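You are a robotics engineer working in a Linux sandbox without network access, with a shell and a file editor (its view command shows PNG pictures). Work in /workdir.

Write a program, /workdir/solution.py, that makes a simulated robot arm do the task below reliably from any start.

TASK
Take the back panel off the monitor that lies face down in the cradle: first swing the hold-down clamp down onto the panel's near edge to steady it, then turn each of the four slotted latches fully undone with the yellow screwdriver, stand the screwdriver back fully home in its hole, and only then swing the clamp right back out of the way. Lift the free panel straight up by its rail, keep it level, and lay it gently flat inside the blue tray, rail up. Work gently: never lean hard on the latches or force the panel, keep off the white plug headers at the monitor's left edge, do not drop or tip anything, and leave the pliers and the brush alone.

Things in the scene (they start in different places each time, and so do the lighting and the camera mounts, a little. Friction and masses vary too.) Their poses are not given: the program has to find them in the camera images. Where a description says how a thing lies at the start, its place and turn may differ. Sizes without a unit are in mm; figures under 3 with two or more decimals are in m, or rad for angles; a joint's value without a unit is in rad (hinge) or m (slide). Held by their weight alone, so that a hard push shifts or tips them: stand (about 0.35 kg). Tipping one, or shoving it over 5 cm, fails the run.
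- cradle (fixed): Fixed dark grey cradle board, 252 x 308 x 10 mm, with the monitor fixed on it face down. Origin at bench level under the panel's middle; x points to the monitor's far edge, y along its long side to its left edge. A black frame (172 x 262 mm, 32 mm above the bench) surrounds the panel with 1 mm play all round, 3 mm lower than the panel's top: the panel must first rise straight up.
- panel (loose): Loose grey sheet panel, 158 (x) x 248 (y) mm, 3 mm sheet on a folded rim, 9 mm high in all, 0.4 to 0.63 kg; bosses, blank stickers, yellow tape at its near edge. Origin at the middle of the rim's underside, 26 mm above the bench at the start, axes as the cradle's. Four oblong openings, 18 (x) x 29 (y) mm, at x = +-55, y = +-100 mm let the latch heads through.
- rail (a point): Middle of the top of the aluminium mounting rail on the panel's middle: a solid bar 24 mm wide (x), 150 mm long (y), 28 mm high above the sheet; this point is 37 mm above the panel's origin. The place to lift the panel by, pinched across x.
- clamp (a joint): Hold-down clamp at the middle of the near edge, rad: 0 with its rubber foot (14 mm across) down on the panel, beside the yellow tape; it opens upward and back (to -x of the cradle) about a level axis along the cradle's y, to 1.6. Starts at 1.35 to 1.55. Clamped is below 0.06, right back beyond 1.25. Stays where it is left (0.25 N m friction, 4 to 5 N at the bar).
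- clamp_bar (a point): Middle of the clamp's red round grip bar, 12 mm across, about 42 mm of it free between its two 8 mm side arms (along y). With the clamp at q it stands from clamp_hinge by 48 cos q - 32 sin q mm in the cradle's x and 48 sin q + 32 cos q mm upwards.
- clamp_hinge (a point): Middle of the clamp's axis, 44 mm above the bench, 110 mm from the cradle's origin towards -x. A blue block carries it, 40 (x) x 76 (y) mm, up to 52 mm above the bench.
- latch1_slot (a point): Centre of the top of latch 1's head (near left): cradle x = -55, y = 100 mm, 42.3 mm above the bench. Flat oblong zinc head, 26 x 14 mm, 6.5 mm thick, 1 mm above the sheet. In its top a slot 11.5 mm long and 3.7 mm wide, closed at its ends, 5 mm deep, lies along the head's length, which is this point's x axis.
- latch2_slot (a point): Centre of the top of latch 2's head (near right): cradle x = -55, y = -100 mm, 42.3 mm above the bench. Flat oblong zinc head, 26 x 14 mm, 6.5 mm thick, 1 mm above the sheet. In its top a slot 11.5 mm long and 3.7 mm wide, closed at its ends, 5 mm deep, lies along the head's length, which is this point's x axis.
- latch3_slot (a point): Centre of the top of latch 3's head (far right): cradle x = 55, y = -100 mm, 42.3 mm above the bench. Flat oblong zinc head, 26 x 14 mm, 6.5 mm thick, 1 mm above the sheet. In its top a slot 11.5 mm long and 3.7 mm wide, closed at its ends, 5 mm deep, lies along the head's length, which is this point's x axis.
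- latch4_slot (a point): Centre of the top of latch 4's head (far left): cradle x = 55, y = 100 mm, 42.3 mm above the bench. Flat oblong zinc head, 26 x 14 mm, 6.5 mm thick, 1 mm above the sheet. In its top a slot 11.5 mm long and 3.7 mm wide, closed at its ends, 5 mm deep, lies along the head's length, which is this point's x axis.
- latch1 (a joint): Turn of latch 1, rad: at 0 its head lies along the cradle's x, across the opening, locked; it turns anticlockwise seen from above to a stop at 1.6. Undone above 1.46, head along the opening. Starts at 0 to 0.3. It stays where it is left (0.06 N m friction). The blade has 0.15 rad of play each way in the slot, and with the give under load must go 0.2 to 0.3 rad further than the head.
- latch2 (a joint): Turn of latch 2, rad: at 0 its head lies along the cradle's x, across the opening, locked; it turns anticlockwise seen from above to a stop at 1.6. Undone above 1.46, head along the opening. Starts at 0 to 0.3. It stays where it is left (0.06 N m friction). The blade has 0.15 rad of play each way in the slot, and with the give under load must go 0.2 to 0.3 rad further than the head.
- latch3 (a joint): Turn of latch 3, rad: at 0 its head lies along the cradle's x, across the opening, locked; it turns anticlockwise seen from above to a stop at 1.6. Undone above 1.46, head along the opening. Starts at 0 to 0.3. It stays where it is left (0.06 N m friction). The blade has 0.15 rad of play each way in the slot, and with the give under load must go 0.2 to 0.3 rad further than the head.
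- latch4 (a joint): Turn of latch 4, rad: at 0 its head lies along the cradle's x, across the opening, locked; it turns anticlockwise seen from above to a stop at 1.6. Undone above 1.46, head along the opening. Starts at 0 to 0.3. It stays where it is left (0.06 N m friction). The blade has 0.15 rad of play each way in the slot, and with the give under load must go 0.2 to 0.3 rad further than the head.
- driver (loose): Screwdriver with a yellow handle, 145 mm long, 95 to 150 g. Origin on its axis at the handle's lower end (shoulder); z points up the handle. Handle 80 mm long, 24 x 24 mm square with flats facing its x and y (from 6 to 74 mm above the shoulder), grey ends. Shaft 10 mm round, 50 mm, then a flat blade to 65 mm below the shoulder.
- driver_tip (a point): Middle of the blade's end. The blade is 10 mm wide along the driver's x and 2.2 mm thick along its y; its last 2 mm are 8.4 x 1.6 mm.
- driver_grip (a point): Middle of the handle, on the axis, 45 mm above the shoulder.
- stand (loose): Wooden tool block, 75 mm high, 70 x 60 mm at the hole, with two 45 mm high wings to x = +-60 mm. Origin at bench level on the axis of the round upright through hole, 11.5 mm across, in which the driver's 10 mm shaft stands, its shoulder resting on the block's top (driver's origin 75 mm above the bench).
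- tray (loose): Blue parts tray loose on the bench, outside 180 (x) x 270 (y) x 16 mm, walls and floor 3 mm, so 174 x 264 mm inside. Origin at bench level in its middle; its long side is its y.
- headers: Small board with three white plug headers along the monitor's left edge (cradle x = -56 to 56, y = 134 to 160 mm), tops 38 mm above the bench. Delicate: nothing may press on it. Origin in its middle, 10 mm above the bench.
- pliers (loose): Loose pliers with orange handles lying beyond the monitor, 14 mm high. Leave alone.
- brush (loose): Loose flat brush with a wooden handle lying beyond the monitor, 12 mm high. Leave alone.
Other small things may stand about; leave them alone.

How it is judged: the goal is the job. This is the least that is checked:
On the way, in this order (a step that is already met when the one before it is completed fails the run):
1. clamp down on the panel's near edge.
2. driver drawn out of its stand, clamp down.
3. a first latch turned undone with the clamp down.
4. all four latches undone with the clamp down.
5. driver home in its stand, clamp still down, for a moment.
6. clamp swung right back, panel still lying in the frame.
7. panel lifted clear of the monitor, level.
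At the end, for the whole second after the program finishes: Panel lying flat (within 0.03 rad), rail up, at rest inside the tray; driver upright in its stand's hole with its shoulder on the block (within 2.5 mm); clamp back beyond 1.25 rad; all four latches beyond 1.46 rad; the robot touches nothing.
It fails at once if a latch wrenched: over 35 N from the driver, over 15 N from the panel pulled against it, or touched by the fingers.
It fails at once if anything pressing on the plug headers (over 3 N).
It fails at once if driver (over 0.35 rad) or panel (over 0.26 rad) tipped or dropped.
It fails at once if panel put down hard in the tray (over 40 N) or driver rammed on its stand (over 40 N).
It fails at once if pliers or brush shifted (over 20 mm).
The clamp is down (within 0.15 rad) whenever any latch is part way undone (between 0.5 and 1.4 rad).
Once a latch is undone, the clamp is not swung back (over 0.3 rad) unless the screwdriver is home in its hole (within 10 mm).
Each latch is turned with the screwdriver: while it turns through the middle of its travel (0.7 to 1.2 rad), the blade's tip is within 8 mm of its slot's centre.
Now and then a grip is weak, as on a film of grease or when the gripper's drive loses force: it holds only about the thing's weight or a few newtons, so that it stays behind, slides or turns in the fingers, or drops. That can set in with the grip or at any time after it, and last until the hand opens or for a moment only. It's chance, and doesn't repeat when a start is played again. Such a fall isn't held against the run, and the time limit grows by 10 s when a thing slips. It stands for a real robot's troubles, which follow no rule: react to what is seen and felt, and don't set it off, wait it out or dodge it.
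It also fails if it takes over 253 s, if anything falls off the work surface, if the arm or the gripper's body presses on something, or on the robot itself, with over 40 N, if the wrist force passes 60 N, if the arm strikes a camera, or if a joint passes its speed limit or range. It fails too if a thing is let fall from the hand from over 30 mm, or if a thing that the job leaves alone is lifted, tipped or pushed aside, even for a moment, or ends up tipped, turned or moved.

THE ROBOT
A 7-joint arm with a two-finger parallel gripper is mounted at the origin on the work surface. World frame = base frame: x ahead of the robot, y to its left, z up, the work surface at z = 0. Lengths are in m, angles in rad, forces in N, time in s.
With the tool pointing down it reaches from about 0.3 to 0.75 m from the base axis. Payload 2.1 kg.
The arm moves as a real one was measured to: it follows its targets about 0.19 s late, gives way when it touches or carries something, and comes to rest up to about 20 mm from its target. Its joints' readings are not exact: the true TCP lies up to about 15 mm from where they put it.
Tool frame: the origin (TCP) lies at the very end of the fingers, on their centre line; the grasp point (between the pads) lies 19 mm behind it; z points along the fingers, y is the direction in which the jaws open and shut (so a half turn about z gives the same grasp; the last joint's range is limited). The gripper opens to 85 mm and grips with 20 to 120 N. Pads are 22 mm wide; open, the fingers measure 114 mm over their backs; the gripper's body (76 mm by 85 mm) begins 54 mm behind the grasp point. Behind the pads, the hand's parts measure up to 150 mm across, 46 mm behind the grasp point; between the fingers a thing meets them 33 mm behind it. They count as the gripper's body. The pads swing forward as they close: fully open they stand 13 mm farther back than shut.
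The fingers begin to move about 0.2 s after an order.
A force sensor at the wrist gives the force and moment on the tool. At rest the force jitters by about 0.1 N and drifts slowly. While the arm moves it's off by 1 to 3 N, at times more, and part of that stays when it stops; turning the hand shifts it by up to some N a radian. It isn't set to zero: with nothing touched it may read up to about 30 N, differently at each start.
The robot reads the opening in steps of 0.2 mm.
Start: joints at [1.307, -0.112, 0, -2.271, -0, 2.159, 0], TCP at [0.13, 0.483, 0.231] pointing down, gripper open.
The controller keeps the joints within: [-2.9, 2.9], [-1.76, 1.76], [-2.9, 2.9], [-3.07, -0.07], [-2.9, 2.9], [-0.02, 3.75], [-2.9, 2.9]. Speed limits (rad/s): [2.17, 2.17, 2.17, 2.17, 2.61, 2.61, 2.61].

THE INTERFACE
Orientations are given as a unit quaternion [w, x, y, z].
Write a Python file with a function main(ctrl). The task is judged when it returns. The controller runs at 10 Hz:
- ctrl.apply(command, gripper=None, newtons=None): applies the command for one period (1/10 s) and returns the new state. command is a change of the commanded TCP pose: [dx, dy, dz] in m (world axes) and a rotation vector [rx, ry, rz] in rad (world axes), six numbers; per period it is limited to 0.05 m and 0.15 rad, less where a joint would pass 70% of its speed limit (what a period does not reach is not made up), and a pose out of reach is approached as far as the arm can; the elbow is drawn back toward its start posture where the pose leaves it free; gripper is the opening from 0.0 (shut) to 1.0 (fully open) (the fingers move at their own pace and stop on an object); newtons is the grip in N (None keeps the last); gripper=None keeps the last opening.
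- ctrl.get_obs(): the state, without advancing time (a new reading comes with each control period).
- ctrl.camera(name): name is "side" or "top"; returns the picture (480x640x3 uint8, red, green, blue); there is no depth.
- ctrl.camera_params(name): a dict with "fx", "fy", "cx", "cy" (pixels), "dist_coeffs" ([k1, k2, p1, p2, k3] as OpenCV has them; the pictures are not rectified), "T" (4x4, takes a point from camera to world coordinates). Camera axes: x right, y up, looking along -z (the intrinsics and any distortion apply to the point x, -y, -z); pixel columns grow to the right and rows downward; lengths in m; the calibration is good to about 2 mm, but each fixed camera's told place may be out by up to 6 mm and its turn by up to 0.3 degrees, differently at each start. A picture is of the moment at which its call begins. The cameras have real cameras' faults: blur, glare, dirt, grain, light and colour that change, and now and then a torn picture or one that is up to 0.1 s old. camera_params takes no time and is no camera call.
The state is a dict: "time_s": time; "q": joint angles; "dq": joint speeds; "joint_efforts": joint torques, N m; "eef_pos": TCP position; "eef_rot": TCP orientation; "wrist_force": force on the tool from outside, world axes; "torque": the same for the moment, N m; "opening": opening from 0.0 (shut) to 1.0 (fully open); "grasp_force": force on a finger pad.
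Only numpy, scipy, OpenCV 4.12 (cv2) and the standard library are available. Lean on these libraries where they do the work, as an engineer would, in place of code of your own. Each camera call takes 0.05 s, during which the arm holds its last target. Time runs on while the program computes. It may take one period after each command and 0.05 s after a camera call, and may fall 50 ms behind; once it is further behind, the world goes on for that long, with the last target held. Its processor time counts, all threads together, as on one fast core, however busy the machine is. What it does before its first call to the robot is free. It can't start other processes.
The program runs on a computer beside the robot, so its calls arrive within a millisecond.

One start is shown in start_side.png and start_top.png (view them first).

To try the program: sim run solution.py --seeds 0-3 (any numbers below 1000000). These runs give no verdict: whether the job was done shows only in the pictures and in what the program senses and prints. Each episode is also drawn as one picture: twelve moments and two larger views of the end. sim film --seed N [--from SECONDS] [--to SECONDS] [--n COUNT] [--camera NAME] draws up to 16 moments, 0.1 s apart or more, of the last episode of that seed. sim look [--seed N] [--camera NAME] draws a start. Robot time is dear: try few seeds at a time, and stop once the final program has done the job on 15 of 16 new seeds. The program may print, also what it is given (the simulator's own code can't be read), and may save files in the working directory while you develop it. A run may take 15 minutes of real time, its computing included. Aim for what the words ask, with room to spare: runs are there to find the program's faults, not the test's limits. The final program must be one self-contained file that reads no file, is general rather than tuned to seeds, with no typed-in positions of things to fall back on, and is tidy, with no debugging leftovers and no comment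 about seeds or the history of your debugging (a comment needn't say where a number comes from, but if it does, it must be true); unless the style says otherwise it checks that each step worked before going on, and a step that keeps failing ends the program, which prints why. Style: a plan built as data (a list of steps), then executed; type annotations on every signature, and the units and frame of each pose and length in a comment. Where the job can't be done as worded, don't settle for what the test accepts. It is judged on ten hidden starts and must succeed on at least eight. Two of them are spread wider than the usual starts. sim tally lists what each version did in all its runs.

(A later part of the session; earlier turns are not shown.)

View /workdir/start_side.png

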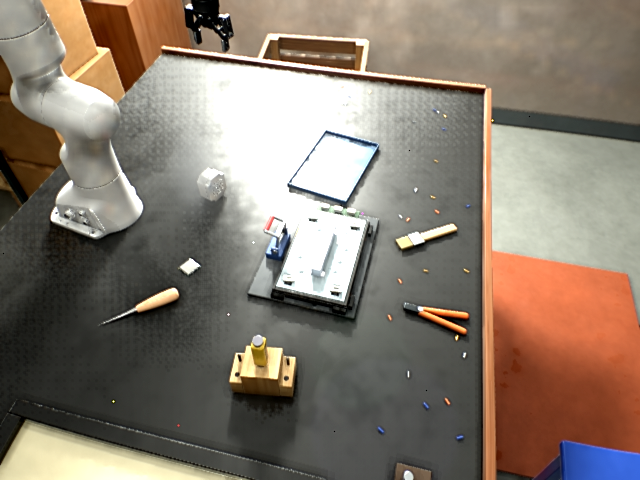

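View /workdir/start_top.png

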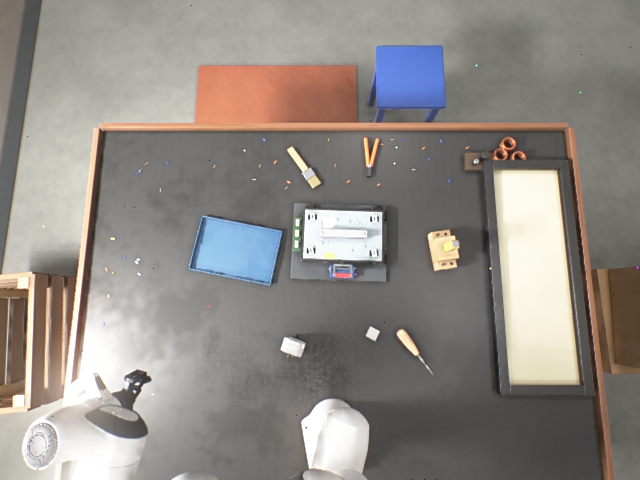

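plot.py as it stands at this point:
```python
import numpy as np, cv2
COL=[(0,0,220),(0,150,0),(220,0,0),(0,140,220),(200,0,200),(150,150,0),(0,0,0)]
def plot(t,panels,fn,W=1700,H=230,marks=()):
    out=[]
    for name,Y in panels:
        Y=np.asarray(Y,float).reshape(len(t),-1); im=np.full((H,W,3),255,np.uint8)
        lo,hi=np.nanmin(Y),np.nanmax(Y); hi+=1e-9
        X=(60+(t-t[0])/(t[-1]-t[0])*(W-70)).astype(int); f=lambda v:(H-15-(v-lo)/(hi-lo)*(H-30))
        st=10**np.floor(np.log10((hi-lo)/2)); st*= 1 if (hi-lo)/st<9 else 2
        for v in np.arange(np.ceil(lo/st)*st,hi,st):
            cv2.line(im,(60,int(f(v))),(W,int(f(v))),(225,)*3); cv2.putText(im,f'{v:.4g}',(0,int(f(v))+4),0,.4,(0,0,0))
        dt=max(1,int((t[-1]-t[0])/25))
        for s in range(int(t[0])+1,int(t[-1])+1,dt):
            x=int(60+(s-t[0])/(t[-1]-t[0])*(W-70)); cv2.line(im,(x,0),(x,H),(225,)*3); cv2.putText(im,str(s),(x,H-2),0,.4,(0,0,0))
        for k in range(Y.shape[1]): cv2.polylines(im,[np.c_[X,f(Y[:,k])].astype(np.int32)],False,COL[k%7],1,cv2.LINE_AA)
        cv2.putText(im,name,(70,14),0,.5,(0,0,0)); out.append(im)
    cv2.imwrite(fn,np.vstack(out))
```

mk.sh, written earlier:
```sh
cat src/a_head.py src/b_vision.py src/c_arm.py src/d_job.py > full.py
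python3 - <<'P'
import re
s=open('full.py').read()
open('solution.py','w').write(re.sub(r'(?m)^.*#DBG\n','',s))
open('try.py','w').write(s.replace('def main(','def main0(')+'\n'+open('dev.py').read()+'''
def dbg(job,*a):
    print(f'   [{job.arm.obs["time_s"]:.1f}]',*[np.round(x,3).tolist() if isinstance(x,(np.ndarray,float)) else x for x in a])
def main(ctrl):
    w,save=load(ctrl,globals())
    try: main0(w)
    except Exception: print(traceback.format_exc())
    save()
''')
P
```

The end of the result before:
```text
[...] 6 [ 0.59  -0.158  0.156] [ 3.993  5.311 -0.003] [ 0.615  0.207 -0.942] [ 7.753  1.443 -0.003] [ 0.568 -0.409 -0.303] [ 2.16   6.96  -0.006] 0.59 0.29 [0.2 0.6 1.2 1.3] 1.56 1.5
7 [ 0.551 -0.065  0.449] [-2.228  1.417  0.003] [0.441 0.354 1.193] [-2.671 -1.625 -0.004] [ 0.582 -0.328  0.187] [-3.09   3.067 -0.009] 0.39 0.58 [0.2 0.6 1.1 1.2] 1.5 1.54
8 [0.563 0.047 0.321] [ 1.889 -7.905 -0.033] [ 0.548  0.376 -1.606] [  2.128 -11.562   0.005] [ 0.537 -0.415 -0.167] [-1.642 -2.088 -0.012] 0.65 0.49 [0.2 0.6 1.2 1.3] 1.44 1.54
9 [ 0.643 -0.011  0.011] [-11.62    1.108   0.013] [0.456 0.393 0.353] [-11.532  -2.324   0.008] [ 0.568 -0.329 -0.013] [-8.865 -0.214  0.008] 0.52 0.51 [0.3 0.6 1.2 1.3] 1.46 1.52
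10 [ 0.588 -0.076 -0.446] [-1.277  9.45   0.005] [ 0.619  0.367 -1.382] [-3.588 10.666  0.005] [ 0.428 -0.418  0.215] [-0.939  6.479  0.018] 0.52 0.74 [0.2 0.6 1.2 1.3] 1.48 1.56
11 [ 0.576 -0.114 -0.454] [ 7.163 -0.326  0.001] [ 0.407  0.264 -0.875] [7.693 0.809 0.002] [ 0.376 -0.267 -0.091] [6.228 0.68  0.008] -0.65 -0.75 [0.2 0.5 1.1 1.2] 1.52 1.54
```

```bash
cd /workdir; cat > src/d_job.py <<'E'
FINGER_HALF = np.array([0.011, 0.008])
class Job:
    def __init__(self, ctrl):
        self.ctrl=ctrl; self.arm=Arm(ctrl)
    def at(self,x,y,z): return placed(self.cradle,(x,y,z))+self.lift*Z
    def local(self,p): return (p-self.at(0,0,0))@turn(self.cradle[2])
    def axis(self,v): return turn(self.cradle[2])@v
    def look(self):
        top,side=View(self.ctrl,'top'),View(self.ctrl,'side')
        self.seen=find_panel(top,side); mm=(self.seen[1]-self.seen[0])*[1,1,0]
        self.tray=find_tray(top,side,mm)[0]; st=find_stand(top,side,mm); self.stand=st[0]; self.hyaw=handle_yaw((top,side),st)
        self.cradle=self.seen[0]+mm*.3; self.lift=0.
        dbg(self,self.seen,self.stand,self.hyaw)
    def feel(self):
        a=self.arm; a.set_jaws(0,60); a.hold(.3); a.tare()
        yaw=a.free_yaw(self.cradle[2]+np.pi/2,self.cradle)
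        a.move(self.at(.046,0,.17),self.at(.046,0,.085),yaw=yaw,speed=.4); a.hold(.3)
        p=a.touch(-Z,.08,.025); dbg(self,'z',self.local(p)); self.lift+=self.local(p)[2]-SHEET_Z
        a.move(a.goal+.018*Z); a.hold(.2)
        p=a.touch(-self.axis(X),.06,.02); dbg(self,'x+',self.local(p))
        self.cradle[:2]+=self.axis(X)[:2]*(self.local(p)[0]-.020)
        a.move(self.at(.026,0,.055),self.at(.026,0,.078),self.at(-.032,0,.078),self.at(-.032,0,.053));a.hold(.3)
        p=a.touch(self.axis(X),.06,.02); dbg(self,'x-',self.local(p))
        a.move(self.at(-.03,0,.053),self.at(-.03,-.09,.065),self.at(0,-.11,.065),self.at(0,-.11,.053));a.hold(.3)
        p=a.touch(self.axis(Y),.06,.02); dbg(self,'y',self.local(p))
        self.cradle[:2]+=self.axis(Y)[:2]*(self.local(p)[1]+.086)
        a.move(self.at(0,-.095,.055),self.at(0,-.095,.125))
    def clamp(self):
        a=self.arm
        f=lambda q:self.at(*(bar_at(q)+[-.014,0,-.009]))
        a.move(f(1.55)-self.axis(X)*.008+.04*Z); a.move(f(1.55)-self.axis(X)*.008); a.hold(.2); a.tare()
        push=np.zeros(3)
        for q in np.arange(1.55,-.7,-.05):
            push+=.5*(-.8*a.force-push)
            a.tick(f(max(q,0))+self.axis(X)*.03*max(-q,0),push=push)
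            if q<.3 and -a.force@self.axis(X)>15: break
        dbg(self,'clamp',q,self.local(a.position),a.force)
        a.relax(); a.trim[:2]=0; a.move(a.goal-self.axis(X)*.008,a.goal-self.axis(X)*.008+.06*Z)
        dbg(self,clamp_angle(View(self.ctrl,'side',3),self.seen[1]))
    def grasp(self):
        a=self.arm
        p=placed(self.stand,(0,0,0))+np.r_[(self.cradle-self.seen[0])[:2],self.lift]
        yaw=a.free_yaw(self.hyaw,p); a.set_jaws(.06)
        a.move(a.goal*[1,1,0]+.19*Z,p+.19*Z,yaw=yaw); a.move(p+.110*Z); a.settle(); a.tare()
        View(self.ctrl,'side',3)
        a.set_jaws(0,100); a.hold(1.2); dbg(self,'grip',a.gap*1e3,a.obs['grasp_force'],a.force,a.torque)
        a.set_tool((0,0,.1)); a.move(a.goal+.09*Z,speed=.06); a.hold(.3); dbg(self,'lifted',a.gap*1e3,a.force,a.torque)
        a.load=-1.2*Z
    def blade(self):
        a=self.arm; yaw=self.yaw=a.free_yaw(self.cradle[2]+.15,self.cradle,1.8)
        a.move(self.at(0,.055,.10),self.at(0,.055,.076),yaw=yaw);a.hold(.3)
        p=a.touch(-Z,.03); dbg(self,'z',self.local(p)*1e3); self.lift+=self.local(p)[2]-RAIL_TOP_Z
        xs=[]
        for s in(-1,1):
            a.move(a.goal*[1,1,0]+Z*(.07+self.lift),self.at(s*.028,.055,.07)); a.move(self.at(s*.028,.055,.055)); a.hold(.2)
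            p=a.touch(-s*self.axis(X),.03,.012,1.5); dbg(self,'x',self.local(p)*1e3); xs.append(self.local(p)[0]); a.move(a.goal+s*self.axis(X)*.003)
        self.cradle[:2]+=self.axis(X)[:2]*np.mean(xs)
        a.move(self.at(.024,.087,.055),self.at(0,.087,.055));a.hold(.3)
        p=a.touch(-self.axis(Y),.03,.012,1.5); dbg(self,'y',self.local(p)*1e3)
        self.cradle[:2]+=self.axis(Y)[:2]*(self.local(p)[1]-.0768)
        a.move(self.at(0,.085,.055))
    def latch(self,n):
        a=self.arm; x,y=LATCHES[n]
        a.move(self.at(x,y-.0025,.055),self.at(x,y-.0025,.047),yaw=self.yaw); a.settle(.0007)
        p=a.touch(-Z,.015,.01); dbg(self,'land',(self.local(p)-[x,y,HEAD_TOP_Z])*1e3)
        z=self.local(p)[2]
        for dy in np.arange(-.0025,.005,.0003):
            a.tick(self.at(x,y+dy,z),push=-4*Z,yielding=[Z])
            if self.local(a.position)[2]<HEAD_TOP_Z-.0012: break
        dbg(self,'swept',dy,(self.local(a.position)-[x,y,HEAD_TOP_Z])*1e3)
        if self.local(a.position)[2]<HEAD_TOP_Z-.0012:
            a.relax()
            for i in range(8): a.tick(a.goal,push=-4*Z,yielding=[Z])
            a.relax()
            for t in np.r_[np.arange(0,1.3,.06),np.arange(1.3,1.9,.025)]:
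                a.tick(a.position,self.yaw+t,push=-4*Z,yielding=[X,Y,Z])
                if t>1.3 and a.torque[2]<-.13: break
            dbg(self,'turned',t,a.yaw-self.cradle[2],a.torque,(self.local(a.position)-[x,y,HEAD_TOP_Z])*1e3)
            for i in range(4): a.tick(a.position,a.goal_yaw-.05,yielding=[X,Y,Z])
        a.relax(); a.move(a.goal+.016*Z)
def main(ctrl):
    j=Job(ctrl); j.look(); j.feel(); j.clamp(); j.grasp(); j.blade(); j.latch(1); j.latch(4); View(ctrl,'side')
E
cat > pl.py <<'E'
import pickle,sys,numpy as np,glob
from plot import plot
k=sys.argv[1]; L,IM,P=pickle.load(open(f'd/run{k}.pkl','rb')); a,b=map(float,sys.argv[2:4]); L=[l for l in L if a<=l['time_s']<=b]
g=lambda k:np.array([l[k] for l in L]); c=float(sys.argv[4]) if len(sys.argv)>4 else 1e9
pos,goal=g('pos'),g('goal'); m=np.median(goal,0)
plot(g('time_s'),[('xy pos / goal mm',(np.c_[pos[:,:2]-m[:2],goal[:,:2]-m[:2]]*1e3).clip(-c,c)),('z pos/goal',(np.c_[pos[:,2],goal[:,2]]*1e3).clip(m[2]*1e3-c,m[2]*1e3+c)),('F',g('F')),('T',g('T')),('Tz',g('T')[:,2]),('yaw',np.c_[g('yaw'),g('gyaw')]),('trim',g('trim')*1e3),('gap mm, grasp/4',np.c_[g('opening')*85,g('grasp_force')/4])],'d/p.png',H=210)
E
sh mk.sh; sim run try.py --seeds 3-3
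```

```text
seed 3: ran (67.36 s, 1.31 s of it while the program computed)
  peaks (forces smoothed over 0.04 s; joint_speed as a share of its limit): {'wrist_N': 24.26, 'joint_speed': 0.63}
  printed:
       [0.0] [[0.58, -0.113, 0.078], [0.582, -0.111, 0.074]] [0.496, -0.332, -0.078] 0.315
       [7.1] z [0.047, 0.0, 0.041]
       [9.2] x+ [0.026, 0.0, 0.053]
       [11.4] x- [-0.026, 0.001, 0.055]
       [14.4] y [0.001, -0.089, 0.053]
       [21.1] clamp -0.15 [-0.08, -0.0, 0.072] [-17.44, -0.612, 16.665]
       [22.0] 0.0
       [28.3] grip 22.825 96.937 [0.051, 0.054, 0.465] [0.025, -0.061, -0.016]
       [30.9] lifted 22.825 [-0.231, 0.045, -1.336] [-0.004, -0.008, 0.001]
       [34.3] z [0.126, 54.074, 62.483]
       [37.8] x [-8.174, 55.072, 54.307]
       [40.5] x [23.713, 54.138, 56.12]
       [43.2] y [-0.623, 76.793, 54.568]
       [46.7] land [1.242, -2.69, -0.324]
       [47.8] swept 0.0 [-1.668, 0.849, -2.641]
       [53.2] turned 1.875 1.987 [-0.744, -0.043, -0.063] [-12.769, 9.576, -2.525]
       [59.0] land [0.823, -1.114, -4.338]
       [59.1] swept -0.002 [0.808, -1.068, -4.337]
       [64.5] turned 1.875 1.987 [-0.177, -0.064, -0.109] [-12.92, 8.253, -4.601]
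    log 0
seed 3 drawn, picture: /workdir/pics/film_14_3.png
1 run
```

```bash
cd /workdir; python3 pl.py 0 3 31; cp d/p.png d/p1.png; python3 pl.py 0 44 67
```

View /workdir/d/p1.png

View /workdir/d/p.png

View /workdir/pics/film_14_3.png

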